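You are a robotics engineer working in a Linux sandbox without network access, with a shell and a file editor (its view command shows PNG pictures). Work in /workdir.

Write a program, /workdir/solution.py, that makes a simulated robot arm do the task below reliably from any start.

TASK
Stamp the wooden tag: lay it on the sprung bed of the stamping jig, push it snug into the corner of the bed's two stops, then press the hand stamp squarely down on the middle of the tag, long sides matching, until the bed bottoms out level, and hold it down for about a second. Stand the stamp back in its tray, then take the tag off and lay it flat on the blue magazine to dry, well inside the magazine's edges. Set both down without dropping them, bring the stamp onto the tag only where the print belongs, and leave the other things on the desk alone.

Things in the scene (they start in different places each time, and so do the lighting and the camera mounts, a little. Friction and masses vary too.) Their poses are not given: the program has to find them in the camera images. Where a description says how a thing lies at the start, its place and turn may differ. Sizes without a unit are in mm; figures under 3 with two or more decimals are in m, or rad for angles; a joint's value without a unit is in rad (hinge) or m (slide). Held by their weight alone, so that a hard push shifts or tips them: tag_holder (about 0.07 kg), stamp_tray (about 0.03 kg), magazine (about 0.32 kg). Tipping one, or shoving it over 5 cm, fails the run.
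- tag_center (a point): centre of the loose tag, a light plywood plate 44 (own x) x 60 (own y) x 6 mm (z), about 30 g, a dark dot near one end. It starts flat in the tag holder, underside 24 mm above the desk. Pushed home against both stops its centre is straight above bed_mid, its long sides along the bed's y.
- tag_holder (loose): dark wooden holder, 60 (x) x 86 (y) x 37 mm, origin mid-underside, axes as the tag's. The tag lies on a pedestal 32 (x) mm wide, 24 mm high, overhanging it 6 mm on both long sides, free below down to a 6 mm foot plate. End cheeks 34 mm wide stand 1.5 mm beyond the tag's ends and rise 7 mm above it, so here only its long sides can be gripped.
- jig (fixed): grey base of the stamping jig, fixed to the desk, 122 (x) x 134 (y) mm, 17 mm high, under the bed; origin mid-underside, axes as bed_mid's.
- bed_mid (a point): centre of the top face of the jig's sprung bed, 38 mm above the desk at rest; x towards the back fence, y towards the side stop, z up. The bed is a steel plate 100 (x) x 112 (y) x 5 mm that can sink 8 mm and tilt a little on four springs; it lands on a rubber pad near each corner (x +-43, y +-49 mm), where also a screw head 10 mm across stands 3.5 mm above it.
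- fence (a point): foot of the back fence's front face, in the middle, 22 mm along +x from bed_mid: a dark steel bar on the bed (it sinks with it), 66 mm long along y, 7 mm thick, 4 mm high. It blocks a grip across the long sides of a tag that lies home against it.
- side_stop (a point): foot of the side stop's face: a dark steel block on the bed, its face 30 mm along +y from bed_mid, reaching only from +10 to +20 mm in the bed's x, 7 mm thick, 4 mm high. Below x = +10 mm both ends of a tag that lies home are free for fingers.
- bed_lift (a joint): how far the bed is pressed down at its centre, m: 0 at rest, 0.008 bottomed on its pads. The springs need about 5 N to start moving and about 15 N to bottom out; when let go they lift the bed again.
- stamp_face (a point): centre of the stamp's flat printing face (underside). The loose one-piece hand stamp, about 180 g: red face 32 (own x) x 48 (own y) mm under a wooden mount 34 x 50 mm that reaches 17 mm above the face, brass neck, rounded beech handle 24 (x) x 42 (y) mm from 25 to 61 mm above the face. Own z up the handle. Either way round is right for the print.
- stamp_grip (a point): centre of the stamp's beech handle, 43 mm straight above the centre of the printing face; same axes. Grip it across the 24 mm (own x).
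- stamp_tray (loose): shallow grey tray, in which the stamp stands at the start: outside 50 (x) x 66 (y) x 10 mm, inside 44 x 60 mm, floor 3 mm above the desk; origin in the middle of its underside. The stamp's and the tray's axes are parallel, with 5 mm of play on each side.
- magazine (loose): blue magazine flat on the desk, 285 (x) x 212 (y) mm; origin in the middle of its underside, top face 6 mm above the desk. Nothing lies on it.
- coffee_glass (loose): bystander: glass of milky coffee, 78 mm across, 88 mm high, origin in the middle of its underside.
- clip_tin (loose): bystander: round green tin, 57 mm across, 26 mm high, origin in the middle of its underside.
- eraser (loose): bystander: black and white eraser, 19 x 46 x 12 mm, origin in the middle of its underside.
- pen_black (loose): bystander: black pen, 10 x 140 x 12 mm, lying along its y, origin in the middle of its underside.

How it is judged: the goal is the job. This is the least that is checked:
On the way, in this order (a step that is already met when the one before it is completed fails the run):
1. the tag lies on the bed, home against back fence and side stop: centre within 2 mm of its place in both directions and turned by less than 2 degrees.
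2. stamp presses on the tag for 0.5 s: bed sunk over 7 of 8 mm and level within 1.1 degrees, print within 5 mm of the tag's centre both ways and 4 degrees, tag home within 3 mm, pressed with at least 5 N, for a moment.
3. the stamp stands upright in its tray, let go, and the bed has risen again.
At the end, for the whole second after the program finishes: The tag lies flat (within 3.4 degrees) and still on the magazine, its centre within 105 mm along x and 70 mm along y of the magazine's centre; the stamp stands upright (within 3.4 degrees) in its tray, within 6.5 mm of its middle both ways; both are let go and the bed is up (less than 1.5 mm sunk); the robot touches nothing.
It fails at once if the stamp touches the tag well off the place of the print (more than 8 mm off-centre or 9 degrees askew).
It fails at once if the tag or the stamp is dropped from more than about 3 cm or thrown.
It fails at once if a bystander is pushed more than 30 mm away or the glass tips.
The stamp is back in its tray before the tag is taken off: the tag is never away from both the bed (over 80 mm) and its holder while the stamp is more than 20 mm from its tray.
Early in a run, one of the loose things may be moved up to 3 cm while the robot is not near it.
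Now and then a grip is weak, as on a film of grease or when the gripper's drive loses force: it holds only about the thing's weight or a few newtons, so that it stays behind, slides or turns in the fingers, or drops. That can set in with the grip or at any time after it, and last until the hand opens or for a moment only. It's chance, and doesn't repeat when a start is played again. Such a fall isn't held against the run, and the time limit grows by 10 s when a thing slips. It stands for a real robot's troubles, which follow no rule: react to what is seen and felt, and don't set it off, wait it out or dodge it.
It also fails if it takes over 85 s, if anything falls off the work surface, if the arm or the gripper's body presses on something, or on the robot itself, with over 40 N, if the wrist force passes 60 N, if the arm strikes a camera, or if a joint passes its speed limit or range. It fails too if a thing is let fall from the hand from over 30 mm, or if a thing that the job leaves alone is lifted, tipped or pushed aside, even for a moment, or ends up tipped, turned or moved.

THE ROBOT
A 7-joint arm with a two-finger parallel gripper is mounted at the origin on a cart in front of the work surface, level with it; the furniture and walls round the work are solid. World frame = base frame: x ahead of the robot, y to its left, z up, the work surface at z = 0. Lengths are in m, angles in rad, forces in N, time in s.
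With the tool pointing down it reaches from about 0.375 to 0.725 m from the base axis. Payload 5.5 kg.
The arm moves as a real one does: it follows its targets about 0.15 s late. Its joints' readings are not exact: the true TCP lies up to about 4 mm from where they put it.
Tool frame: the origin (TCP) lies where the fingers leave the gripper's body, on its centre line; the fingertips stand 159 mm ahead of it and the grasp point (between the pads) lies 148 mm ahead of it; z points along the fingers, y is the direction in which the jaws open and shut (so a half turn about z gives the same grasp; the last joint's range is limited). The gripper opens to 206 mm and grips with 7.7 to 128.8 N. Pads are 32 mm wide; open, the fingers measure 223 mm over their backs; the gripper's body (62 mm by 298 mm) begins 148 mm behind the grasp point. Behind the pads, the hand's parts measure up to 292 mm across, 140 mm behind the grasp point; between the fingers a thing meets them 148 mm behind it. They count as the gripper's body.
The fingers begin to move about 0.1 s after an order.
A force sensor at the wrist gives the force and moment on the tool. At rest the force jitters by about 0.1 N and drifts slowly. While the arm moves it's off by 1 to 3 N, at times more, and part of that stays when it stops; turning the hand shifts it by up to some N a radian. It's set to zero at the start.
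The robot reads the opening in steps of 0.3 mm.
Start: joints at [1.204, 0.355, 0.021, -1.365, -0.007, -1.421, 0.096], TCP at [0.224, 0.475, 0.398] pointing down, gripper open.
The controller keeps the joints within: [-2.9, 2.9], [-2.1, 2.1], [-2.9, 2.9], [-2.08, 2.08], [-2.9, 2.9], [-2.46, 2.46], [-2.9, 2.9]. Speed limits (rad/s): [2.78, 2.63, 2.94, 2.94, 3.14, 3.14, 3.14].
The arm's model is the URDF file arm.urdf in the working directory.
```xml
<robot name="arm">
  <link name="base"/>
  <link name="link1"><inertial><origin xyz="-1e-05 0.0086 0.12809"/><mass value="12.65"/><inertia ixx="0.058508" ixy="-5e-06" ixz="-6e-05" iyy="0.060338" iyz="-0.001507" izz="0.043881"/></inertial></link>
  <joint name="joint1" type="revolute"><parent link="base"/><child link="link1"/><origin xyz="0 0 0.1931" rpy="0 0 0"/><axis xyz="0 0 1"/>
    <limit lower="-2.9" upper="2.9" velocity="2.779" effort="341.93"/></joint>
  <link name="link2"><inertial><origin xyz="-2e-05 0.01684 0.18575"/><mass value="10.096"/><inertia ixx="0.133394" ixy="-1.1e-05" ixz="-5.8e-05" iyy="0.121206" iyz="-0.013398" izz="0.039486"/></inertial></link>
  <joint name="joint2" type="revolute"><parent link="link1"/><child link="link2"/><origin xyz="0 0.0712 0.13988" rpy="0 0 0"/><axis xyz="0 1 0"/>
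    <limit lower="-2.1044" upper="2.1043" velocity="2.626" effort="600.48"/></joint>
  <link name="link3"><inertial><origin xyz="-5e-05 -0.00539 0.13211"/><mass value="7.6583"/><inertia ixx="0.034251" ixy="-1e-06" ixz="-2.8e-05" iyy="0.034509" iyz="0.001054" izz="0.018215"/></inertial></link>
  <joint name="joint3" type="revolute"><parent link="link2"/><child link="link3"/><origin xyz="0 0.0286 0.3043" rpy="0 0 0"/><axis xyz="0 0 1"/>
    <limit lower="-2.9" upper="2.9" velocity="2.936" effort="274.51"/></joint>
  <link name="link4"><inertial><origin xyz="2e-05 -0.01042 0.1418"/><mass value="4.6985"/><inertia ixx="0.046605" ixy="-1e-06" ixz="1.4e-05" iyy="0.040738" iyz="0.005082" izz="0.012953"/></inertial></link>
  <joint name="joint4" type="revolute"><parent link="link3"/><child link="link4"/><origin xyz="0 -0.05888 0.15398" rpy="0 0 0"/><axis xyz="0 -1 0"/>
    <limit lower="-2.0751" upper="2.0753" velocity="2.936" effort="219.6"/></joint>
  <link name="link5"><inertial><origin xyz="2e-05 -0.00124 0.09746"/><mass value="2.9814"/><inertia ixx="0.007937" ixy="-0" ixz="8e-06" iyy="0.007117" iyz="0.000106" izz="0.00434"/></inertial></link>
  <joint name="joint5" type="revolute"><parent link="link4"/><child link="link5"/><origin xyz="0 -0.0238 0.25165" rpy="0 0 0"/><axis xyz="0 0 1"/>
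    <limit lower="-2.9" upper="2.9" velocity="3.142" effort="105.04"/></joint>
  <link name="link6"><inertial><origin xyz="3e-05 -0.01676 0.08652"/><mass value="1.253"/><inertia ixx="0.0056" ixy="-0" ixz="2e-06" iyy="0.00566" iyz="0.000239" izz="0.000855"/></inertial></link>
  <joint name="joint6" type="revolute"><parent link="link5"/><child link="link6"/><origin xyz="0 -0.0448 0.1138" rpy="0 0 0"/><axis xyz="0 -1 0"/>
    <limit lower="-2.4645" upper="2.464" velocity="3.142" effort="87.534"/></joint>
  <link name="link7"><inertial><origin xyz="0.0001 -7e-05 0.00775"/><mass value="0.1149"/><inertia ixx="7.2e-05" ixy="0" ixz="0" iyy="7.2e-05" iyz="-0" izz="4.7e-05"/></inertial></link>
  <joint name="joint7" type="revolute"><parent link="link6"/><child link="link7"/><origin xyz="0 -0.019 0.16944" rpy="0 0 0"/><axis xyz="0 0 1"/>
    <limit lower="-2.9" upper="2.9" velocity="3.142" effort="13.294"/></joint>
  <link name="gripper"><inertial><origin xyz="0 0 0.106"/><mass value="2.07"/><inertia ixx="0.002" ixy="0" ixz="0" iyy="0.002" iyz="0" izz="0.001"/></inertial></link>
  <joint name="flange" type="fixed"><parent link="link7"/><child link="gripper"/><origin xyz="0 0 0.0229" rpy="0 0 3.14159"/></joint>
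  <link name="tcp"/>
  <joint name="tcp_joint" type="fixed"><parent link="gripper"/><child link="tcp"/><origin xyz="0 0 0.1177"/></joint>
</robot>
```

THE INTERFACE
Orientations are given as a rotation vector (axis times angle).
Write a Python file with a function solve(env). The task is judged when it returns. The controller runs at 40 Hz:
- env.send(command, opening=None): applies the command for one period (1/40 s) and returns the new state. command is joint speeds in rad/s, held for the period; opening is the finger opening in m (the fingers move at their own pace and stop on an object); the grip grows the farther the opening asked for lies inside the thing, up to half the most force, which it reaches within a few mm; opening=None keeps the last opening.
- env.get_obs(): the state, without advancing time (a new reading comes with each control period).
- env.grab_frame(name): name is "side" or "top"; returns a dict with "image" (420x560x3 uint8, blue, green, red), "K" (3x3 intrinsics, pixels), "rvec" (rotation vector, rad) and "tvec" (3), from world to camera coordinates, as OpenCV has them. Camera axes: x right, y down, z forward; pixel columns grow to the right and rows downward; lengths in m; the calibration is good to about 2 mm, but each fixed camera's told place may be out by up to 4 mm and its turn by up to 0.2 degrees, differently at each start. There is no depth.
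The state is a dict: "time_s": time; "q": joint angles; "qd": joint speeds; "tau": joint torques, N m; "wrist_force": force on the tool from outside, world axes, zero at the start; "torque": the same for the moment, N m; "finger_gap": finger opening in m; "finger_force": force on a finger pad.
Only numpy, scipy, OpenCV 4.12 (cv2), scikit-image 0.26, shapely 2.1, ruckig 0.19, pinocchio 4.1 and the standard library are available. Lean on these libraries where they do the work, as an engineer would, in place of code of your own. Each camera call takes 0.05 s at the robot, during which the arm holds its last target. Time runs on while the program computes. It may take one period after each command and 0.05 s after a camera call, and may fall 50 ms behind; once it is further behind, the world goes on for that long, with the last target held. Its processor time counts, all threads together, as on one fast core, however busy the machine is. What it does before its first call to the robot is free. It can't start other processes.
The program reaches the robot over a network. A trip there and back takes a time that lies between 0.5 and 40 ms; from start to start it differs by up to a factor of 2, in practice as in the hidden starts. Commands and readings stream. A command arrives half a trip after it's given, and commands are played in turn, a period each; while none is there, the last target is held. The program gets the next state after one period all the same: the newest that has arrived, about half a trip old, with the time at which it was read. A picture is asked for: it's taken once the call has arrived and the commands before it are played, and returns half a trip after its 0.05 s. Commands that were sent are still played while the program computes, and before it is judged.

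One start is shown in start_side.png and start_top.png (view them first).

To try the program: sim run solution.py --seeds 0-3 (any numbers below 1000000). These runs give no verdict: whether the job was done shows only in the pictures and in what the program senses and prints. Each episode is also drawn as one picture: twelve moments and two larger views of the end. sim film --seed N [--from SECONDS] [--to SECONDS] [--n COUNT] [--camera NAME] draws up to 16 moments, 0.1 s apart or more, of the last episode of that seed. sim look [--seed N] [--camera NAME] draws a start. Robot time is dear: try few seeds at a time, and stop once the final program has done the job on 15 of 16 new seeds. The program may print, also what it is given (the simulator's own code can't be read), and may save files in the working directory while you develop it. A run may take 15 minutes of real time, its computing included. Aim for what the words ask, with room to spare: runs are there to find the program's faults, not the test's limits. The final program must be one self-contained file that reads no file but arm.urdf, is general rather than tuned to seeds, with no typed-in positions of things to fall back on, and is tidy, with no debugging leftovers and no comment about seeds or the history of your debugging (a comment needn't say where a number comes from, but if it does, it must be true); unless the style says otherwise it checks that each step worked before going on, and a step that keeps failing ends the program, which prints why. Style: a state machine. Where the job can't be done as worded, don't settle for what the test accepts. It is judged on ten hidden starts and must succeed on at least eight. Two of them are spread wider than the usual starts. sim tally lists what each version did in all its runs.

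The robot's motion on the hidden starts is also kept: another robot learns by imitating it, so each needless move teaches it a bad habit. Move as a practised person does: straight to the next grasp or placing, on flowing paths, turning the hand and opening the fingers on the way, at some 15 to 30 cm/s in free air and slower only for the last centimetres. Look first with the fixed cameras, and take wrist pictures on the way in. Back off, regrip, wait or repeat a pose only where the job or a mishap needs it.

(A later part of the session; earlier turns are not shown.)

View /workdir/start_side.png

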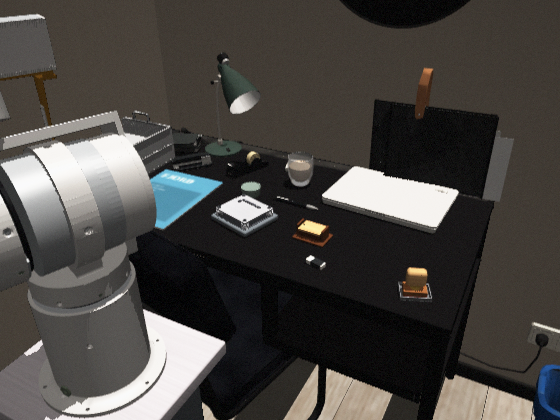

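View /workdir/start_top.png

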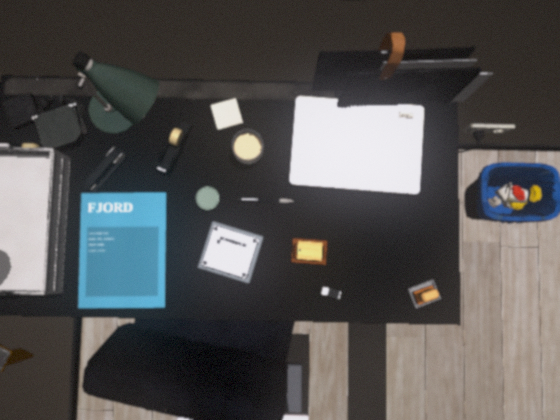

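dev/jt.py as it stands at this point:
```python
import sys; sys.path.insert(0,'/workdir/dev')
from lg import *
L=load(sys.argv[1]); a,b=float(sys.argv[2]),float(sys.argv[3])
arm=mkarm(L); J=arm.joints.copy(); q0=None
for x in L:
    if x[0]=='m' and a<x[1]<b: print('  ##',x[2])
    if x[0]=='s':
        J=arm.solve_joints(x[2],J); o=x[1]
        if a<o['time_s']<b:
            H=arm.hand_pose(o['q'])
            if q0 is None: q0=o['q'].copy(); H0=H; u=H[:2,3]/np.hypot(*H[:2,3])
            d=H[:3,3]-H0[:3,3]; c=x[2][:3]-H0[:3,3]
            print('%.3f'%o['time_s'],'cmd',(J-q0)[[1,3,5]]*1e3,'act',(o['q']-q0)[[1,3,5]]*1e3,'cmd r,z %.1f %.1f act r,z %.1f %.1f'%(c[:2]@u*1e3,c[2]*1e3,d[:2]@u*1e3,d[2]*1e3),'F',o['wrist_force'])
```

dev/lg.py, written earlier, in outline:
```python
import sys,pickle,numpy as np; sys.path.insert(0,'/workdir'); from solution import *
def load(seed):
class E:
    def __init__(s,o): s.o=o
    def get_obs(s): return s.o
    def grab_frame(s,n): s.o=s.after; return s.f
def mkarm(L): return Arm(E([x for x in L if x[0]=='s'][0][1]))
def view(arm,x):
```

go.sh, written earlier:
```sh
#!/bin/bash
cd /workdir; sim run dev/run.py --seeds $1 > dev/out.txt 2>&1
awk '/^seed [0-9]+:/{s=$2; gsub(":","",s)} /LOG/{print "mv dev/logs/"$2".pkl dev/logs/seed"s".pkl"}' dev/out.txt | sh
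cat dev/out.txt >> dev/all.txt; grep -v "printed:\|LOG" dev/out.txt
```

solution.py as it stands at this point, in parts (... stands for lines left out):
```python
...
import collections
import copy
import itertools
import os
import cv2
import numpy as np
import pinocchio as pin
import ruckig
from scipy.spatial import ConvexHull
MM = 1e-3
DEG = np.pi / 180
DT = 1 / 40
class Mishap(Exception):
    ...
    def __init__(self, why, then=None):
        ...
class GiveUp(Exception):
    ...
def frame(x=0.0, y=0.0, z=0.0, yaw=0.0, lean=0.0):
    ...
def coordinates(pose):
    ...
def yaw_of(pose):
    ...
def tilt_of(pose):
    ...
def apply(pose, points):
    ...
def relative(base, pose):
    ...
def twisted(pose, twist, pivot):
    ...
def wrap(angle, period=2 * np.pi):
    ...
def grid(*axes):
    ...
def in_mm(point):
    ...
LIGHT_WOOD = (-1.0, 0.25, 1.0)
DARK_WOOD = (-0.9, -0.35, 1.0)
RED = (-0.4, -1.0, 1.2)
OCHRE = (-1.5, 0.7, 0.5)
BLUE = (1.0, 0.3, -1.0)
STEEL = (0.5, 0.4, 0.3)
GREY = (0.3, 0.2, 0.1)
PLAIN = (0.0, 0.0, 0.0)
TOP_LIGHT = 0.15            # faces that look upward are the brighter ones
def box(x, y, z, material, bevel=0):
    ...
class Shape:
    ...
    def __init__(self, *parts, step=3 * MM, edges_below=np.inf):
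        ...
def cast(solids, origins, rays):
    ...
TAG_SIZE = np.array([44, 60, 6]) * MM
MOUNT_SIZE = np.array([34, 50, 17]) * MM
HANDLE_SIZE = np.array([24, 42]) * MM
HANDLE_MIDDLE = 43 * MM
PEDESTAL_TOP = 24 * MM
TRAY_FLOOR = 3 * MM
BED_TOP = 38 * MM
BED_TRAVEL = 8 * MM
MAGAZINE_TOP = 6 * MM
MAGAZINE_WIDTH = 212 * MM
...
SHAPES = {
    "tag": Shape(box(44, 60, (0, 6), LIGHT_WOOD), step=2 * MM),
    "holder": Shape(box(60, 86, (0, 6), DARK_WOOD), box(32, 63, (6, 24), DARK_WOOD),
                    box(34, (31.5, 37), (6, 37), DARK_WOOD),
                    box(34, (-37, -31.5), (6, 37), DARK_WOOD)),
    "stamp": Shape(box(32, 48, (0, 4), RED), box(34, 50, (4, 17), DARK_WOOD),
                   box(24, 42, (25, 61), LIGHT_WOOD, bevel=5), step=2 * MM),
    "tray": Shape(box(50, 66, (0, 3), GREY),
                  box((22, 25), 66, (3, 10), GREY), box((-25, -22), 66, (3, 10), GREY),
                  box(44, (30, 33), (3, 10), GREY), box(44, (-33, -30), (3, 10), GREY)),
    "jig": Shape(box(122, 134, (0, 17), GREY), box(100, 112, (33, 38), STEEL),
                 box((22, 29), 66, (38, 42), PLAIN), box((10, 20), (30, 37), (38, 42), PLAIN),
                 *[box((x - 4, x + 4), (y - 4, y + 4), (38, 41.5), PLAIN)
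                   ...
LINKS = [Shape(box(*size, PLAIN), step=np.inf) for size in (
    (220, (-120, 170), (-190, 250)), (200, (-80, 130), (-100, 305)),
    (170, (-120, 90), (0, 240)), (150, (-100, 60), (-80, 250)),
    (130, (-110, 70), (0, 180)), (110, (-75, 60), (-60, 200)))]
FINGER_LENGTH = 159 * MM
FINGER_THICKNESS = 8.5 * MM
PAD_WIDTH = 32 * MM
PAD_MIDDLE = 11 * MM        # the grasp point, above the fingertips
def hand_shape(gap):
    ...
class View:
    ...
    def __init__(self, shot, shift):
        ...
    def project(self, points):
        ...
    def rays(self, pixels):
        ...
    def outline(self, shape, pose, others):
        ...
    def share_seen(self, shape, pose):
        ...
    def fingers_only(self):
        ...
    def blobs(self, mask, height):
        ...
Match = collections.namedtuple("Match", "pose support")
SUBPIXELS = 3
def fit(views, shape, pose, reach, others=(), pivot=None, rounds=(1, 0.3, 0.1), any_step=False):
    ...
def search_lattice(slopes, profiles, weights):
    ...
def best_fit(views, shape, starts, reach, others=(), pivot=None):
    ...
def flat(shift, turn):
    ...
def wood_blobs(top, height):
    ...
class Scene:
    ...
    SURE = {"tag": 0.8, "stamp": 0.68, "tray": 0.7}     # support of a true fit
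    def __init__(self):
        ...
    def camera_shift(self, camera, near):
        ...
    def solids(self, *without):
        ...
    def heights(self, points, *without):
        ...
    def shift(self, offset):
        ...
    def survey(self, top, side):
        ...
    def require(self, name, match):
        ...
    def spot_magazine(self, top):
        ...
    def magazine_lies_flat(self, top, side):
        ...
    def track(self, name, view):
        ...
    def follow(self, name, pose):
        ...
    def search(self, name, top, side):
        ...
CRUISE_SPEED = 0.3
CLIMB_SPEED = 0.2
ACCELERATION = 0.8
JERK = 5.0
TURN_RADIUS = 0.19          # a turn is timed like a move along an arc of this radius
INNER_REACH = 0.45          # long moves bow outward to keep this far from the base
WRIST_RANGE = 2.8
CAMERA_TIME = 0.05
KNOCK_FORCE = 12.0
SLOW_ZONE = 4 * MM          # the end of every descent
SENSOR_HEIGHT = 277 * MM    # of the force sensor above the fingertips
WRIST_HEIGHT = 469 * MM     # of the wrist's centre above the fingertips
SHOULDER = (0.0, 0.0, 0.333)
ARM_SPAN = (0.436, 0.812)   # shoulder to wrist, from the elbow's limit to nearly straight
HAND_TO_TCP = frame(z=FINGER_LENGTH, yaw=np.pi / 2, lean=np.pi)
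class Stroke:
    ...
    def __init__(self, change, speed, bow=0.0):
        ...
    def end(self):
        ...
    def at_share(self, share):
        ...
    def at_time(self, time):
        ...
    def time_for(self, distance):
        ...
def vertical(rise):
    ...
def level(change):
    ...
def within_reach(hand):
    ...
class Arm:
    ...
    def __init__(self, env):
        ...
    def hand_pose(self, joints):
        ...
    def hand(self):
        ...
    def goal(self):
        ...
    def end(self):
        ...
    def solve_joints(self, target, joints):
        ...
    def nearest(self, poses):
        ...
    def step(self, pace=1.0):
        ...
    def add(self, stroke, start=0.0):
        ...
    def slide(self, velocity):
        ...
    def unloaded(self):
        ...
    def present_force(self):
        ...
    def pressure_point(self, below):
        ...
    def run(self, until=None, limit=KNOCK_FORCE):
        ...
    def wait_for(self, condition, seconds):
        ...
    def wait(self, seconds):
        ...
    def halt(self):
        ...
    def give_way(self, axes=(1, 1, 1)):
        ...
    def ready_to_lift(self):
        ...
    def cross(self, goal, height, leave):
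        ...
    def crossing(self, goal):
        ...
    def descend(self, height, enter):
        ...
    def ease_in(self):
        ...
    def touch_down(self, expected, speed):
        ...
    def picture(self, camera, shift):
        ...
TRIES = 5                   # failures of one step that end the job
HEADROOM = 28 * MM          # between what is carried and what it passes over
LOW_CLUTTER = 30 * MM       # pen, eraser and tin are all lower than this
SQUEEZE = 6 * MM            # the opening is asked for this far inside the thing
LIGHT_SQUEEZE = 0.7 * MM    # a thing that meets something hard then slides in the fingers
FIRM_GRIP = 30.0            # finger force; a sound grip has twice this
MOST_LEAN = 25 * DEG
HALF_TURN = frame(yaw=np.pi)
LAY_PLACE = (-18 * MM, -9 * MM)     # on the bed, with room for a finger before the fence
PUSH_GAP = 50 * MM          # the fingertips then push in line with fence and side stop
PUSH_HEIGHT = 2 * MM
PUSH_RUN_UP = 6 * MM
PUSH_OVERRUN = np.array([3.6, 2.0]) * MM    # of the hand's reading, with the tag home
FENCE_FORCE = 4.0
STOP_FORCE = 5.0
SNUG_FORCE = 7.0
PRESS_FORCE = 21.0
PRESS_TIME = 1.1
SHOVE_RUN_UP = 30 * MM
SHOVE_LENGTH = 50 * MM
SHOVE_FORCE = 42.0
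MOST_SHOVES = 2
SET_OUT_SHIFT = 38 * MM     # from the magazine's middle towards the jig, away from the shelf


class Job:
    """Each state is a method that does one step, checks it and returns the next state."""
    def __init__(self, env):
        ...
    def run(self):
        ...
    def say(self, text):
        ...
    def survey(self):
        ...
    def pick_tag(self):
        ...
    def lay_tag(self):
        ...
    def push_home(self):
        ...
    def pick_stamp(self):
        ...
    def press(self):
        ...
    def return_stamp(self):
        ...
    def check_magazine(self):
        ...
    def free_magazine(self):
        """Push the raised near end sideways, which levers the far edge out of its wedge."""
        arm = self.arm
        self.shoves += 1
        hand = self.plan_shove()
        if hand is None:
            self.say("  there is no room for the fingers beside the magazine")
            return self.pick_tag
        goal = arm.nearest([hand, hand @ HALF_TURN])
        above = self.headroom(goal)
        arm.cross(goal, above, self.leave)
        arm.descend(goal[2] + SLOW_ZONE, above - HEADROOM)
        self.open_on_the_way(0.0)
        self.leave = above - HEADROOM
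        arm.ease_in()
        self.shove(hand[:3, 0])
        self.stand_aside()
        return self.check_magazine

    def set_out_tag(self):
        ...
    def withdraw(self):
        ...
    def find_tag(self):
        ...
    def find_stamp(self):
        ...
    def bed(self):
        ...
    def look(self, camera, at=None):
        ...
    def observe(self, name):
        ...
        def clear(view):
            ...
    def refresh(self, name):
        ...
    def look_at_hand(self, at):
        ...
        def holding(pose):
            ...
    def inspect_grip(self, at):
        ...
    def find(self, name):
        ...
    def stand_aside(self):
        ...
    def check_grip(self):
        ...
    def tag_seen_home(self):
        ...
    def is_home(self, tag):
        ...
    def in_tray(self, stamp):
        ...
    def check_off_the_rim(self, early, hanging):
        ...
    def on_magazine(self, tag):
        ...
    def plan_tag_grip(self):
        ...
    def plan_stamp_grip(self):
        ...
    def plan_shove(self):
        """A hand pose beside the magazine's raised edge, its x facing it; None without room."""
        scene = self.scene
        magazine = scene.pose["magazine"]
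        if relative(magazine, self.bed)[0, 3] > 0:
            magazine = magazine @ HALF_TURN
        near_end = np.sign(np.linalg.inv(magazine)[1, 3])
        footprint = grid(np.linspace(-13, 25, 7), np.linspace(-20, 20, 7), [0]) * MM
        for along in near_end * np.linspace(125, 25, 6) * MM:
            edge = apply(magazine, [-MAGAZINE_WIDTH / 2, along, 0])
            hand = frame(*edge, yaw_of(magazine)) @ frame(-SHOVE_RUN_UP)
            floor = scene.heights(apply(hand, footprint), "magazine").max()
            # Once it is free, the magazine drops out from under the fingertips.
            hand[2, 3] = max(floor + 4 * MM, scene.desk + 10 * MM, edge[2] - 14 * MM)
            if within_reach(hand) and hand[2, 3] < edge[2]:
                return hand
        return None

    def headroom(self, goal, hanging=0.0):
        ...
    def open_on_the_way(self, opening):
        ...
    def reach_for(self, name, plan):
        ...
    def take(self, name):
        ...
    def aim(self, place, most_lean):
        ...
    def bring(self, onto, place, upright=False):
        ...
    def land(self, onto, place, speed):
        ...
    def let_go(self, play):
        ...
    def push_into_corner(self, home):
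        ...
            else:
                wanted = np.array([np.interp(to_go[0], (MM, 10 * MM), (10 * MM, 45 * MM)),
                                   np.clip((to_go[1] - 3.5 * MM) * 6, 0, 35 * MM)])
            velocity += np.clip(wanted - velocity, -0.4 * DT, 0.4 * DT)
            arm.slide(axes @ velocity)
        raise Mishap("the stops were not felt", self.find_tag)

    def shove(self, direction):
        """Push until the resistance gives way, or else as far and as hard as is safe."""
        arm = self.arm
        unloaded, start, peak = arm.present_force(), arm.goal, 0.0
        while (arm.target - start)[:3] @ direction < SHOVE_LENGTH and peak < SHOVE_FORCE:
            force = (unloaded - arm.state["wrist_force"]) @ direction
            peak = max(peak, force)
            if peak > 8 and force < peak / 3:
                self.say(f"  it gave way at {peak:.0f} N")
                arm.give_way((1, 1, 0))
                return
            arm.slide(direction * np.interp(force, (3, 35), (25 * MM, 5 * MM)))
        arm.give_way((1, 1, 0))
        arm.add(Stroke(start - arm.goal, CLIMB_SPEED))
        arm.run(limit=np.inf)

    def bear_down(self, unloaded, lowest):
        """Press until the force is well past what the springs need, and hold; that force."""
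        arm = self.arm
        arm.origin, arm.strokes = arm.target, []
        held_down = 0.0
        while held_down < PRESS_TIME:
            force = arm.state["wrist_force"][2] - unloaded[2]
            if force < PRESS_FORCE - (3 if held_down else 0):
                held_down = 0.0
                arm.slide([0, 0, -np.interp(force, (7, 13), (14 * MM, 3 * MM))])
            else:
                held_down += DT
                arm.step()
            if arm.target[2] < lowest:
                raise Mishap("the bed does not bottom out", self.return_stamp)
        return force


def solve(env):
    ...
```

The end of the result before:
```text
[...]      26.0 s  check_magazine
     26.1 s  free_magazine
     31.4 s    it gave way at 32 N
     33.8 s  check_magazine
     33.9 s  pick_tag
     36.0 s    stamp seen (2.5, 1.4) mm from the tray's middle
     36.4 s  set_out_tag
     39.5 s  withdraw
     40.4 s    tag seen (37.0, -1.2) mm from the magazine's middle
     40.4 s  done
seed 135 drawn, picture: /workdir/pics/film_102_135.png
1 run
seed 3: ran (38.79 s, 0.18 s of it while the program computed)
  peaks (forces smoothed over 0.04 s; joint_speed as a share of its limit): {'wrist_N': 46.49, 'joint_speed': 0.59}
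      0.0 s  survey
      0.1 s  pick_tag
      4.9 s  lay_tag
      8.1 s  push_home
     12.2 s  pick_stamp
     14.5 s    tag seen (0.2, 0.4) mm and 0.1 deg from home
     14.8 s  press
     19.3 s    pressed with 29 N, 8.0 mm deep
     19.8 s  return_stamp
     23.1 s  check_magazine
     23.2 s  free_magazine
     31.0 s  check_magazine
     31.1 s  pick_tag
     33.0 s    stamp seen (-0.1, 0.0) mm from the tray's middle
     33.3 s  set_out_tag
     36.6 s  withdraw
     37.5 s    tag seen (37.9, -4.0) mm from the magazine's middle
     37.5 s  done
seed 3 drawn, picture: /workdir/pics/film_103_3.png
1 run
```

```bash
cd /workdir && python3 dev/lg.py 3 25 29.2 3; python3 dev/lg.py 135 28.6 32 3;  python3 dev/jt.py 203 13.7 14.5 | cut -c1-7,45-200
```

View /workdir/pics/film_103_3.png

```text
25.067 cmd [468.8 104.9  91.4] act [484.7  63.4  94.6] -67.5 F [ 0.7 -0.   0.1] gap 0.6 0
25.142 cmd [463.4 119.1  89.2] act [477.4  83.5  94.6] -72.5 F [ 0.3  0.4 -0.2] gap 0.6 0
25.217 cmd [459.7 129.1  83.3] act [471.3 101.6  94. ] -76.7 F [0.6 1.4 0.2] gap 0.6 0
25.292 cmd [457.5 134.9  73.6] act [467.2 116.2  91.7] -80.0 F [0.  0.6 0.3] gap 0.6 0
25.367 cmd [456.7 137.   62.1] act [465.3 127.   87.6] -82.4 F [0.3 0.7 2.1] gap 0.6 0
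25.442 cmd [456.6 137.3  51.1] act [464.1 133.3  79.6] -83.8 F [0.1 0.6 1.9] gap 0.6 0
25.517 cmd [456.6 137.3  42.5] act [462.6 135.6  68.6] -84.5 F [ 0.2 -0.3  0.1] gap 0.6 0
25.592 cmd [456.6 137.3  38. ] act [461.  135.6  57.3] -84.9 F [ 0.3 -1.2 -0.3] gap 0.6 0
25.667 cmd [456.6 137.3  36.4] act [459.8 135.3  48.2] -85.1 F [ 0.6 -1.5 -1.2] gap 0.6 0
25.742 cmd [456.6 137.3  34.9] act [458.9 135.1  42.1] -85.1 F [-0.1 -0.5 -1.2] gap 0.6 0
25.817 cmd [456.6 137.3  33.4] act [458.7 135.2  38.9] -85.2 F [ 0.7 -1.2 -0.6] gap 0.6 0
25.892 cmd [456.6 137.3  32.7] act [459.2 136.   37.1] -85.1 F [ 0.5 -1.   0. ] gap 0.6 0
25.967 cmd [456.6 137.3  32.7] act [459.2 136.6  35.7] -85.1 F [ 0.8 -1.  -0.7] gap 0.6 0
26.042 cmd [456.6 137.9  32.7] act [458.5 136.9  34.6] -85.0 F [ 0.4 -1.1 -0.6] gap 0.6 0
26.117 cmd [456.4 139.8  32.7] act [457.9 137.4  34. ] -85.1 F [ 0.2 -0.9 -0.4] gap 0.6 0
26.192 cmd [456.2 141.7  32.7] act [457.4 138.4  33.6] -85.1 F [ 0.5 -1.1 -0.2] gap 0.6 0
26.267 cmd [456.1 143.5  32.7] act [456.7 139.9  33.2] -85.1 F [ 0.4 -1.1  0. ] gap 0.6 0
26.342 cmd [455.9 145.4  32.7] act [455.8 141.7  32.8] -85.0 F [ 0.6 -1.4 -0.5] gap 0.6 0
26.417 cmd [455.7 147.3  32.7] act [455.  143.5  32.4] -85.0 F [ 0.8 -1.  -0.5] gap 0.6 0
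26.492 cmd [455.6 149.1  32.7] act [454.3 145.3  32. ] -85.0 F [ 0.  -1.1 -0.4] gap 0.6 0
26.567 cmd [455.4 151.   32.7] act [454.7 147.4  32.1] -85.0 F [-0.1 -1.3  0. ] gap 0.6 0
26.642 cmd [455.3 152.9  32.7] act [455.7 149.7  32.5] -85.0 F [ 0.4 -1.  -0.1] gap 0.6 0
26.717 cmd [455.1 154.7  32.7] act [456.5 152.   32.8] -85.0 F [ 0.4 -1.1 -0.1] gap 0.6 0
26.792 cmd [454.9 156.6  32.7] act [457.  154.1  32.9] -85.0 F [ 0.6 -1.2 -0.4] gap 0.6 0
26.867 cmd [454.8 158.5  32.7] act [457.1 156.1  33. ] -85.0 F [ 0.8 -1.  -0.2] gap 0.6 0
26.942 cmd [454.6 160.3  32.7] act [456.4 157.7  33. ] -85.0 F [ 0.5 -1.  -0.2] gap 0.6 0
27.017 cmd [454.5 162.2  32.7] act [455.8 159.2  32.9] -85.1 F [  3.8 -12.6   0. ] gap 0.6 6
27.092 cmd [454.3 163.5  32.7] act [455.3 159.8  32.9] -85.2 F [  4.1 -16.8   0.1] gap 0.6 8
27.167 cmd [454.2 164.7  32.7] act [454.8 160.3  32.9] -85.3 F [  4.6 -21.7   0.7] gap 0.6 10
27.242 cmd [454.2 165.6  32.7] act [454.4 160.8  32.8] -85.3 F [  4.9 -25.4   0.8] gap 0.6 12
27.317 cmd [454.1 166.4  32.7] act [454.  161.3  32.7] -85.4 F [  4.8 -28.4   1.2] gap 0.6 14
27.392 cmd [454.  167.1  32.7] act [453.6 161.7  32.6] -85.4 F [  4.8 -30.5   1.4] gap 0.6 15
27.467 cmd [454.  167.7  32.7] act [453.4 162.   32.6] -85.4 F [  4.8 -32.6   1.5] gap 0.6 16
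27.542 cmd [453.9 168.2  32.7] act [453.1 162.3  32.6] -85.5 F [  4.5 -34.2   1.4] gap 0.6 17
27.617 cmd [453.9 168.6  32.7] act [452.9 162.5  32.5] -85.5 F [  4.7 -35.7   1.8] gap 0.6 17
27.692 cmd [453.9 169.   32.7] act [452.7 162.7  32.5] -85.5 F [  4.3 -36.8   2. ] gap 0.6 18
27.767 cmd [453.8 169.3  32.7] act [452.5 162.9  32.4] -85.5 F [  3.8 -37.2   2. ] gap 0.6 18
27.842 cmd [453.8 169.7  32.7] act [452.5 163.   32.5] -85.5 F [  3.9 -38.    2.1] gap 0.6 19
27.917 cmd [453.8 170.1  32.7] act [452.3 163.2  32.4] -85.5 F [  3.9 -39.    2.2] gap 0.6 19
27.992 cmd [453.7 170.5  32.7] act [452.3 163.3  32.4] -85.5 F [  3.8 -40.1   2.3] gap 0.6 19
28.067 cmd [453.7 170.8  32.7] act [451.8 163.2  32.4] -85.5 F [-20.1 -45.7  16.4] gap 0.6 26
28.142 cmd [450.6 163.3  32.7] act [451.4 164.7  32.6] -85.4 F [3.3 2.5 0.8] gap 0.6 0
28.217 cmd [450.7 163.   32.7] act [452.5 165.7  32.6] -85.3 F [ 1.2 -1.  -0.2] gap 0.6 0
28.292 cmd [451.3 160.6  32.7] act [452.5 165.4  32.1] -85.1 F [ 0.8 -0.8 -0.2] gap 0.6 0
28.367 cmd [452.5 155.1  32.7] act [450.9 163.8  31.7] -84.9 F [-0.4 -0.3 -0.1] gap 0.6 0
28.442 cmd [454.1 148.2  32.7] act [450.6 160.6  31.8] -84.8 F [ 0.2  0.1 -0.4] gap 0.6 0
28.517 cmd [455.6 141.9  32.7] act [452.1 155.3  32.3] -84.8 F [ 0.3  0.7 -0.5] gap 0.6 0
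28.592 cmd [456.4 138.2  32.7] act [454.5 148.3  32.8] -84.9 F [ 0.7 -1.  -0.8] gap 0.6 0
28.667 cmd [456.6 137.3  32.7] act [456.3 141.7  33. ] -85.1 F [ 0.6 -2.3 -0.6] gap 0.6 0
28.742 cmd [456.6 137.3  32.7] act [457.3 137.5  33.1] -85.3 F [ 0.6 -2.1 -0.1] gap 0.6 0
28.817 cmd [456.6 137.3  33.5] act [457.6 136.1  33.1] -85.3 F [ 0.4 -1.4 -0.3] gap 0.6 0
28.892 cmd [456.6 137.3  37.2] act [457.6 136.2  33.2] -85.2 F [ 0.2 -0.7 -0.6] gap 0.6 0
28.967 cmd [456.6 137.3  45.1] act [458.  136.7  34.1] -85.2 F [ 1.7 -0.8 -1.3] gap 0.6 0
29.042 cmd [456.6 137.3  57.2] act [455.5 136.1  37.4] -85.2 F [ 0.3 -1.1 -2.2] gap 0.6 0
29.117 cmd [456.6 137.3  71.7] act [453.2 135.2  45.3] -85.2 F [-0.5 -2.1 -2.1] gap 0.6 0
29.192 cmd [456.6 136.   86.7] act [454.2 135.5  57.8] -85.1 F [-0.4 -1.  -2. ] gap 0.6 0
28.675 cmd [447.7 106.1  91.7] act [455.   59.9  94.3] -74.3 F [1.2 1.5 1.8] gap 0.6 0
28.750 cmd [444.6 126.   91.7] act [451.4  82.1  94.3] -77.0 F [2.  1.6 0.2] gap 0.6 0
28.825 cmd [442.  142.1  90.5] act [447.2 103.2  94.3] -79.6 F [1.1 1.5 0.2] gap 0.6 0
28.900 cmd [440.2 153.8  86.1] act [443.7 122.5  94.7] -81.8 F [1.2 2.6 1. ] gap 0.6 0
28.975 cmd [439.  161.   77.3] act [441.6 138.6  93.7] -83.6 F [1.7 1.8 1.3] gap 0.6 0
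29.050 cmd [438.5 164.1  65.4] act [441.8 151.3  89.6] -84.9 F [1.6 2.8 1.6] gap 0.6 0
29.125 cmd [438.5 164.7  52.2] act [443.9 160.1  82.3] -85.7 F [2.4 2.7 1.8] gap 0.6 0
29.200 cmd [438.4 164.7  40.1] act [444.3 164.   71. ] -86.2 F [3.4 1.9 0.9] gap 0.6 0
29.275 cmd [438.4 164.7  31. ] act [442.8 164.4  57.7] -86.5 F [2.4 1.4 0.5] gap 0.6 0
29.350 cmd [438.4 164.7  26.3] act [440.7 163.5  45.3] -86.7 F [ 1.8  1.5 -0. ] gap 0.6 0
29.425 cmd [438.4 164.7  24.6] act [439.3 163.   36. ] -86.7 F [ 1.7  0.6 -0.9] gap 0.6 0
29.500 cmd [438.4 164.7  23.1] act [439.2 163.2  30.4] -86.8 F [ 1.3  1.  -0.7] gap 0.6 0
29.575 cmd [438.4 164.7  21.6] act [440.1 163.6  27.5] -86.8 F [1.8 0.8 0.1] gap 0.6 0
29.650 cmd [438.4 164.7  20.9] act [441.  164.3  25.7] -86.8 F [ 1.6  1.  -0. ] gap 0.6 0
29.725 cmd [438.4 164.7  20.8] act [440.9 164.7  24.1] -86.7 F [ 2.2  1.  -0. ] gap 0.6 0
29.800 cmd [438.4 165.3  20.8] act [440.1 164.8  22.8] -86.7 F [ 2.   0.8 -0.1] gap 0.6 0
29.875 cmd [438.3 167.2  20.8] act [439.5 164.9  22.1] -86.7 F [2.1 0.4 0. ] gap 0.6 0
29.950 cmd [438.2 169.   20.8] act [438.9 165.7  21.7] -86.7 F [ 2.4  0.9 -0. ] gap 0.6 0
30.025 cmd [438.1 170.9  20.8] act [438.  167.   21.2] -86.7 F [ 1.7  0.6 -0.2] gap 0.6 0
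30.100 cmd [438.  172.8  20.8] act [437.  168.6  20.6] -86.6 F [1.8 1.  0.3] gap 0.6 0
30.175 cmd [437.9 174.7  20.8] act [436.4 170.4  20.2] -86.6 F [ 1.2  0.3 -0.1] gap 0.6 0
30.250 cmd [437.7 176.5  20.8] act [437.  172.7  20.3] -86.6 F [1.7 0.7 0.2] gap 0.6 0
30.325 cmd [437.6 178.4  20.8] act [438.2 175.3  20.7] -86.6 F [ 2.   0.8 -0.3] gap 0.6 0
30.400 cmd [437.5 180.3  20.8] act [439.2 177.7  21. ] -86.6 F [ 1.9  0.7 -0.2] gap 0.6 0
30.475 cmd [437.4 182.1  20.8] act [439.7 179.9  21.1] -86.6 F [2.6 1.  0. ] gap 0.6 0
30.550 cmd [437.3 184.   20.8] act [439.2 181.5  21.1] -86.6 F [ 2.2  0.5 -0.1] gap 0.6 0
30.625 cmd [437.2 185.9  20.8] act [438.5 183.   21.1] -86.6 F [ 1.9  1.2 -0.1] gap 0.6 0
30.700 cmd [437.1 187.8  20.8] act [438.2 184.8  21.1] -86.6 F [ 1.8  0.9 -0.1] gap 0.6 0
30.775 cmd [437.  189.6  20.8] act [438.  186.6  21.1] -86.6 F [2.  1.  0.2] gap 0.6 0
30.850 cmd [436.9 191.5  20.8] act [437.8 188.4  21.1] -86.6 F [1.5 1.  0. ] gap 0.6 0
30.925 cmd [436.7 193.4  20.8] act [437.6 190.   21.1] -86.6 F [  5.8 -12.5  -0.8] gap 0.6 7
31.000 cmd [436.7 194.7  20.8] act [437.5 190.3  21.2] -86.7 F [  6.8 -15.2  -0.5] gap 0.6 8
31.075 cmd [436.6 195.9  20.8] act [437.3 190.5  21.1] -86.8 F [  8.1 -20.   -0.8] gap 0.6 11
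31.150 cmd [436.5 196.8  20.8] act [437.2 190.7  21.1] -86.8 F [  9.3 -24.5  -0.7] gap 0.6 13
31.225 cmd [436.5 197.6  20.8] act [437.1 190.8  21. ] -86.8 F [ 10.1 -28.2  -0.5] gap 0.6 15
31.300 cmd [436.5 198.1  20.8] act [437.  190.9  21. ] -86.9 F [ 10.8 -30.8  -0.6] gap 0.6 16
    ##   it gave way at 32 N
31.375 cmd [436.5 193.7  20.8] act [436.4 191.9  21. ] -86.8 F [-0.8 -1.2 -1.9] gap 0.6 0
31.450 cmd [436.5 191.5  20.9] act [436.9 192.9  21.3] -86.7 F [ 2.4 -0.5  0.3] gap 0.6 0
31.525 cmd [436.5 191.5  22.5] act [436.8 192.9  21.2] -86.5 F [1.7 1.3 0.6] gap 0.6 0
31.600 cmd [436.5 191.5  27.4] act [437.1 192.3  21.2] -86.5 F [ 1.7  0.4 -0.5] gap 0.6 0
31.675 cmd [436.5 191.5  36.9] act [437.8 192.5  22.4] -86.5 F [ 3.1  1.2 -1.5] gap 0.6 0
31.750 cmd [436.5 191.5  50. ] act [435.1 191.2  26.8] -86.5 F [ 2.4  0.8 -2. ] gap 0.6 0
31.825 cmd [436.5 191.5  64.8] act [432.2 189.6  36.2] -86.5 F [ 0.8  0.7 -1.8] gap 0.6 0
31.900 cmd [436.5 191.1  79.8] act [433.  189.7  49.6] -86.6 F [ 0.7  1.9 -1.3] gap 0.6 0
31.975 cmd [436.8 188.4  94.8] act [434.8 190.5  65. ] -86.5 F [ 1.3  1.  -0.2] gap 0.6 0
13.717 md r,z -0.8 -0.7 act r,z 0.0 0.0 F [ 0.6 -0.4  0.5]
13.742 0.1] cmd r,z -0.8 -0.7 act r,z 0.0 -0.0 F [0.4 0.2 5. ]
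  ## pr
13.767 0.1] cmd r,z -0.8 -0.7 act r,z 0.0 -0.0 F [0.2 0.1 6.5]
13.792 ] cmd r,z -0.7 -0.6 act r,z 0.0 -0.0 F [0.1 0.3 6.6]
13.817 ] cmd r,z -0.6 -0.4 act r,z 0.0 -0.0 F [0.2 0.3 6.6]
13.842 ] cmd r,z -0.4 -0.1 act r,z 0.0 -0.0 F [0.1 0.2 6.4]
13.867 0.1] cmd r,z -0.0 0.4 act r,z 0.0 0.0 F [0.1 0.2 6.4]
13.892 ] cmd r,z 0.3 0.9 act r,z 0.0 -0.0 F [0.1 0.3 6.4]
13.917 0.1] cmd r,z 0.6 1.5 act r,z 0.0 -0.0 F [0.1 0.2 6.4]
13.942 ] cmd r,z 0.9 2.1 act r,z 0.0 -0.0 F [0.1 0.3 6.5]
13.967    0.1] cmd r,z 1.1 2.7 act r,z 0.0 -0.0 F [0.2 0.2 6.4]
13.992    0.1] cmd r,z 1.2 3.5 act r,z 0.0 -0.0 F [-0.   0.4  6.4]
14.017 0.1] cmd r,z 1.2 4.6 act r,z 0.1 -0.0 F [-0.9 -0.   2.3]
14.042 0. ] cmd r,z 1.2 6.0 act r,z 0.3 0.1 F [ 0.9 -1.  -2.1]
14.067 9 -0.9] cmd r,z 1.2 8.0 act r,z 0.2 0.2 F [ 1.6 -1.  -2.1]
14.092   -3. ] cmd r,z 1.2 10.4 act r,z -0.1 0.6 F [ 0.9 -1.1 -1.9]
14.117 4 -6.1] cmd r,z 1.2 13.4 act r,z -0.6 1.0 F [ 0.9 -1.3 -2. ]
14.142 5.2 -10. ] cmd r,z 1.2 16.8 act r,z -1.1 1.5 F [ 0.7 -1.  -2.2]
14.167 7.5 -14.5] cmd r,z 1.2 20.5 act r,z -1.6 2.4 F [ 0.4 -0.5 -3.6]
14.192 0.1 -19.8] cmd r,z 1.2 24.5 act r,z -2.0 3.6 F [-0.  -0.4 -4.1]
14.217 3.2 -25.8] cmd r,z 1.1 28.8 act r,z -2.3 5.4 F [-0.1 -0.  -4.6]
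14.242 6.7 -32.6] cmd r,z 0.9 33.1 act r,z -2.4 7.9 F [-0.8 -0.  -4.4]
14.267 0.6 -40.2] cmd r,z 0.7 37.5 act r,z -2.3 10.9 F [-0.3  0.4 -4.1]
14.292   24.9 -48.4] cmd r,z 0.4 41.9 act r,z -2.1 14.5 F [-0.4  0.3 -3.8]
14.317   29.5 -57. ] cmd r,z -0.1 46.1 act r,z -1.7 18.5 F [-0.4  0.2 -2.7]
14.342   34.4 -65.9] cmd r,z -0.6 50.2 act r,z -1.1 22.9 F [-0.2 -0.1 -2.4]
14.367   39.3 -75. ] cmd r,z -1.3 53.9 act r,z -0.6 27.4 F [-0.1 -0.8 -1.6]
14.392   44.1 -84.1] cmd r,z -2.1 57.4 act r,z -0.2 32.1 F [-1.  -1.9 -0.5]
14.417   48.8 -93.2] cmd r,z -3.0 60.4 act r,z 0.1 36.7 F [ 0.  -2.5  0. ]
14.442 6   53.2 -102.1] cmd r,z -4.0 62.9 act r,z 0.3 41.2 F [ 0.2 -3.3 -0.7]
14.467 2   57.2 -110.5] cmd r,z -5.2 65.0 act r,z 0.4 45.5 F [ 0.7 -3.   0.8]
14.492 7   60.7 -118.4] cmd r,z -6.4 66.5 act r,z 0.3 49.6 F [ 0.2 -2.7  0.9]
```

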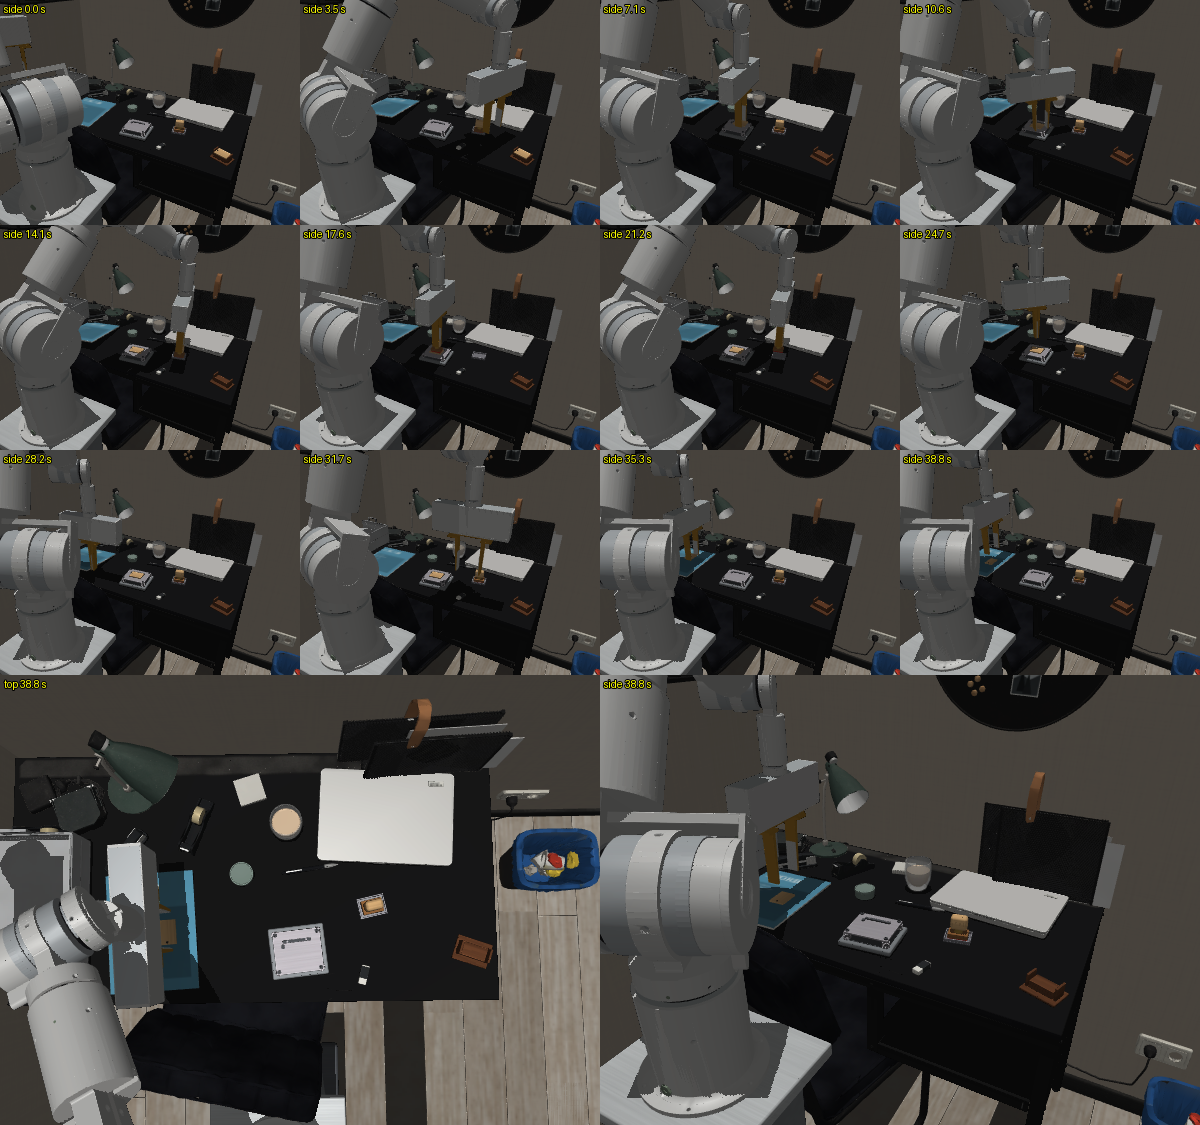

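```bash
cd /workdir && python3 - <<'EOF'
s=open('solution.py').read()
def rep(a,b):
    global s
    assert s.count(a)==1,a
    s=s.replace(a,b)
i=s.index("    def shove(self"); k=s.index("    def bear_down(self")
s=s[:i]+'''    def shove(self, direction):
        """Push until the resistance gives way, or else as far and as hard as is safe."""
        arm = self.arm
        unloaded, start, peak = arm.present_force(), arm.goal, 0.0
        while (arm.target - start)[:3] @ direction < SHOVE_LENGTH:
            force = np.linalg.norm(arm.state["wrist_force"] - unloaded)
            peak = max(peak, force)
            if peak > SHOVE_FORCE or (peak > 10 and force < peak / 3):
                break
            arm.slide(direction * np.interp(force, (3, 35), (25 * MM, 6 * MM)))
        self.say(f"  pushed with up to {peak:.0f} N")
        arm.give_way((1, 1, 0))
        arm.add(Stroke(np.r_[-8 * MM * direction, 0, 0], CLIMB_SPEED))

'''+s[k:]
rep("SHOVE_FORCE = 42.0","SHOVE_FORCE = 46.0")
rep('''        """A hand pose beside the magazine's raised edge, its x facing it; None without room."""''',
    '''        """A hand pose beside the magazine's raised edge and the way to push; None without room."""''')
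rep('''        footprint = grid(np.linspace(-13, 25, 7), np.linspace(-20, 20, 7), [0]) * MM
        for along in near_end * np.linspace(125, 25, 6) * MM:''','''        # Slanting towards the near end gives a longer lever about the wedged corner.
        direction = frame(yaw=yaw_of(magazine) + near_end * 27 * DEG)[:3, 0]
        footprint = grid(np.linspace(-13, 25, 7), np.linspace(-25, 25, 7), [0]) * MM
        for along in near_end * np.linspace(115, 15, 6) * MM:''')
rep('''            if within_reach(hand) and hand[2, 3] < edge[2]:
                return hand
''','''            if within_reach(hand) and hand[2, 3] < edge[2]:
                return hand, direction
''')
rep('''        hand = self.plan_shove()
        if hand is None:
            self.say("  there is no room for the fingers beside the magazine")
            return self.pick_tag
''','''        plan = self.plan_shove()
        if plan is None:
            self.say("  there is no room for the fingers beside the magazine")
            return self.pick_tag
        hand, direction = plan
''')
rep("self.shove(hand[:3, 0])","self.shove(direction)")
open('solution.py','w').write(s)
EOF
awk 'length>100' solution.py; bash dev/go.sh 3;  python3 dev/lg.py 3 26.8 29 3
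```

```text
seed 3: ran (37.87 s, 0.16 s of it while the program computed)
  peaks (forces smoothed over 0.04 s; joint_speed as a share of its limit): {'wrist_N': 41.61, 'joint_speed': 0.59}
      0.0 s  survey
      0.1 s  pick_tag
      4.9 s  lay_tag
      8.1 s  push_home
     12.3 s  pick_stamp
     14.6 s    tag seen (0.1, 0.4) mm and -0.1 deg from home
     14.8 s  press
     19.3 s    pressed with 27 N, 7.9 mm deep
     19.8 s  return_stamp
     23.1 s  check_magazine
     23.2 s  free_magazine
     27.6 s    pushed with up to 64 N
     30.2 s  check_magazine
     30.3 s  pick_tag
     32.1 s    stamp seen (-0.1, -0.1) mm from the tray's middle
     32.4 s  set_out_tag
     35.7 s  withdraw
     36.6 s    tag seen (38.9, -3.3) mm from the magazine's middle
     36.6 s  done
seed 3 drawn, picture: /workdir/pics/film_104_3.png
1 run
26.867 cmd [455.6 154.4  33.8] act [457.7 151.   33.5] -84.7 F [ 0.4 -1.1 -0.1] gap 0.6 0
26.942 cmd [454.6 156.   33.8] act [456.9 152.7  33.9] -84.7 F [ 0.6 -0.9 -0.3] gap 0.6 0
27.017 cmd [453.6 157.5  33.8] act [456.  154.3  34.1] -84.7 F [ 0.4 -1.2 -0.3] gap 0.6 0
27.092 cmd [452.6 159.1  33.8] act [455.1 155.9  34.2] -84.7 F [ 0.4 -1.2 -0.4] gap 0.6 0
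27.167 cmd [451.6 160.7  33.8] act [454.1 157.5  34.2] -84.7 F [ 0.3 -1.2 -0.1] gap 0.6 0
27.242 cmd [450.6 162.3  33.8] act [453.1 159.   34.2] -84.7 F [  6.5 -10.9  -0.8] gap 0.6 5
27.317 cmd [449.9 163.3  33.8] act [452.4 160.   34.2] -84.8 F [ 11.4 -23.8  -1. ] gap 0.6 12
27.392 cmd [449.5 164.   33.8] act [451.6 160.9  34.2] -84.9 F [ 12.9 -26.6  -0.8] gap 0.6 13
27.467 cmd [449.1 164.6  33.8] act [451.  161.6  34.2] -84.9 F [ 13.8 -28.6  -1.2] gap 0.6 14
27.542 cmd [448.8 165.1  33.8] act [450.5 162.1  34.2] -85.0 F [ 14.  -30.   -1.4] gap 0.6 15
27.617 cmd [448.5 165.5  33.8] act [449.1 162.   34. ] -85.0 F [-29.4 -54.3  16.4] gap 0.6 27
    ##   pushed with up to 64 N
27.692 cmd [449.1 162.   33.8] act [448.6 163.4  33.7] -84.8 F [1.7 3.  1.2] gap 0.6 0
27.767 cmd [449.6 161.3  33.8] act [449.  163.7  33.9] -84.8 F [ 0.6 -1.1  0. ] gap 0.6 0
27.842 cmd [451.  159.   33.8] act [449.1 163.8  34.1] -84.6 F [ 0.3 -1.3 -0.1] gap 0.6 0
27.917 cmd [452.6 156.5  33.8] act [449.4 163.2  34.2] -84.4 F [ 0.4 -0.1 -0.5] gap 0.6 0
27.992 cmd [453.4 155.3  34.7] act [450.2 160.8  34.2] -84.4 F [ 0.5 -0.9 -0.4] gap 0.6 0
28.067 cmd [453.4 155.3  38.6] act [451.4 157.8  34.2] -84.5 F [ 0.2 -1.5 -0.7] gap 0.6 0
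28.142 cmd [453.4 155.3  46.7] act [452.9 155.9  35. ] -84.7 F [ 1.5 -1.4 -2. ] gap 0.6 0
28.217 cmd [453.4 155.3  59. ] act [452.2 154.6  38.8] -84.7 F [ 0.4 -1.5 -2.8] gap 0.6 0
28.292 cmd [453.4 155.1  73.5] act [451.8 154.5  47.4] -84.7 F [-0.4 -1.3 -1.9] gap 0.6 0
28.367 cmd [453.4 153.6  88.5] act [452.6 155.   60.1] -84.7 F [-0.2 -0.7 -0.5] gap 0.6 0
28.442 cmd [453.4 148.6 103.5] act [453.7 155.2  74.9] -84.6 F [ 1.2 -0.2 -0.4] gap 0.6 0
28.517 cmd [453.4 139.  118.5] act [454.7 153.6  90.4] -84.5 F [ 0.8  1.8 -0.8] gap 0.6 0
28.592 cmd [453.3 125.  133.5] act [455.2 148.5 105.7] -84.4 F [ 0.8  0.9 -1. ] gap 0.6 0
28.667 cmd [453.2 106.6 147.8] act [455.2 138.9 120.7] -84.3 F [ 0.3  0.2 -1.2] gap 0.6 0
28.742 cmd [452.8  85.  159.3] act [455.2 124.6 135.5] -84.3 F [0.4 0.8 0.1] gap 0.6 0
28.817 cmd [452.2  62.5 166.4] act [455.4 106.2 149.2] -84.3 F [-0.1  0.5  0.4] gap 0.6 0
28.892 cmd [451.5  40.  169.4] act [456.   84.9 160.4] -84.3 F [0.3 0.5 0.8] gap 0.6 0
28.967 cmd [450.6  17.4 170. ] act [456.2  62.3 167.6] -84.4 F [-0.1 -1.4 -0.7] gap 0.6 0
```

```bash
cd /workdir && ls dev/starts | head -3; cat > dev/mg3.py <<'EOF'
import sys,glob,re,time; sys.path.insert(0,'/workdir/dev')
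from lg import *
L=load(202); arm=mkarm(L); F=[x for x in L if x[0]=='f']; v=view(arm,F[0])
k=2200; X0,Y0=.86,.56
ys,xs=np.meshgrid(Y0-np.arange(1250)/k,X0-np.arange(1150)/k)
px=v.project(np.stack([xs,ys,np.full_like(xs,.004)],-1)).astype('f4')
im=np.uint8(255*(cv2.remap(v.raw,px,None,cv2.INTER_CUBIC)/255.)**.45)
def poly(M,c): 
    C=apply(M,SHAPES['magazine'].corners)[[0,2,6,4]]; cv2.polylines(im,[np.int32(np.c_[(Y0-C[:,1])*k,(X0-C[:,0])*k])],True,c,1)
for f in sorted(glob.glob('/workdir/dev/logs/seed*.pkl')):
    sd=re.findall(r'\d+',f)[-1]; L=load(sd); F=[x for x in L if x[0]=='f']
    a,b=F[2][5].get('magazine'),F[-1][5].get('magazine')
    if a is None or b is None: continue
    poly(b,(0,0,255) if sd in('3','135','203') else (0,255,0)); print(sd,(b-a)[:2,3]*1e3,end='; ')
cv2.imwrite('dev/z.png',im)
EOF
python3 dev/mg3.py
```

View /workdir/dev/z.png

```text
100.pkl
101.pkl
102.pkl
0 [  1.6 -19.6]; 1 [ 26.5 -15.7]; 10 [  5.7 -24.7]; 102 [-28.2 -10. ]; 107 [-3.2 -1. ]; 108 [-23.1 -10.6]; 11 [-5.1 23.9]; 112 [2.8 9.3]; 113 [-6.2 -4.7]; 12 [-15.5   3.2]; 13 [-10.4 -30.7]; 135 [2.7 5.4]; 14 [ 20.8 -13.3]; 15 [18.8 10.6]; 16 [-0.3  0.4]; 2 [-0.7  8.7]; 202 [-20.5  12.9]; 203 [ 6.1 -7.8]; 3 [-0.2  1.9]; 4 [-6.6 -6.2]; 5 [-24.5   9.3]; 6 [22.2 -4.6]; 7 [-13.9 -10.9]; 8 [14.6 -0. ]; 9 [10.9  3.2];
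```

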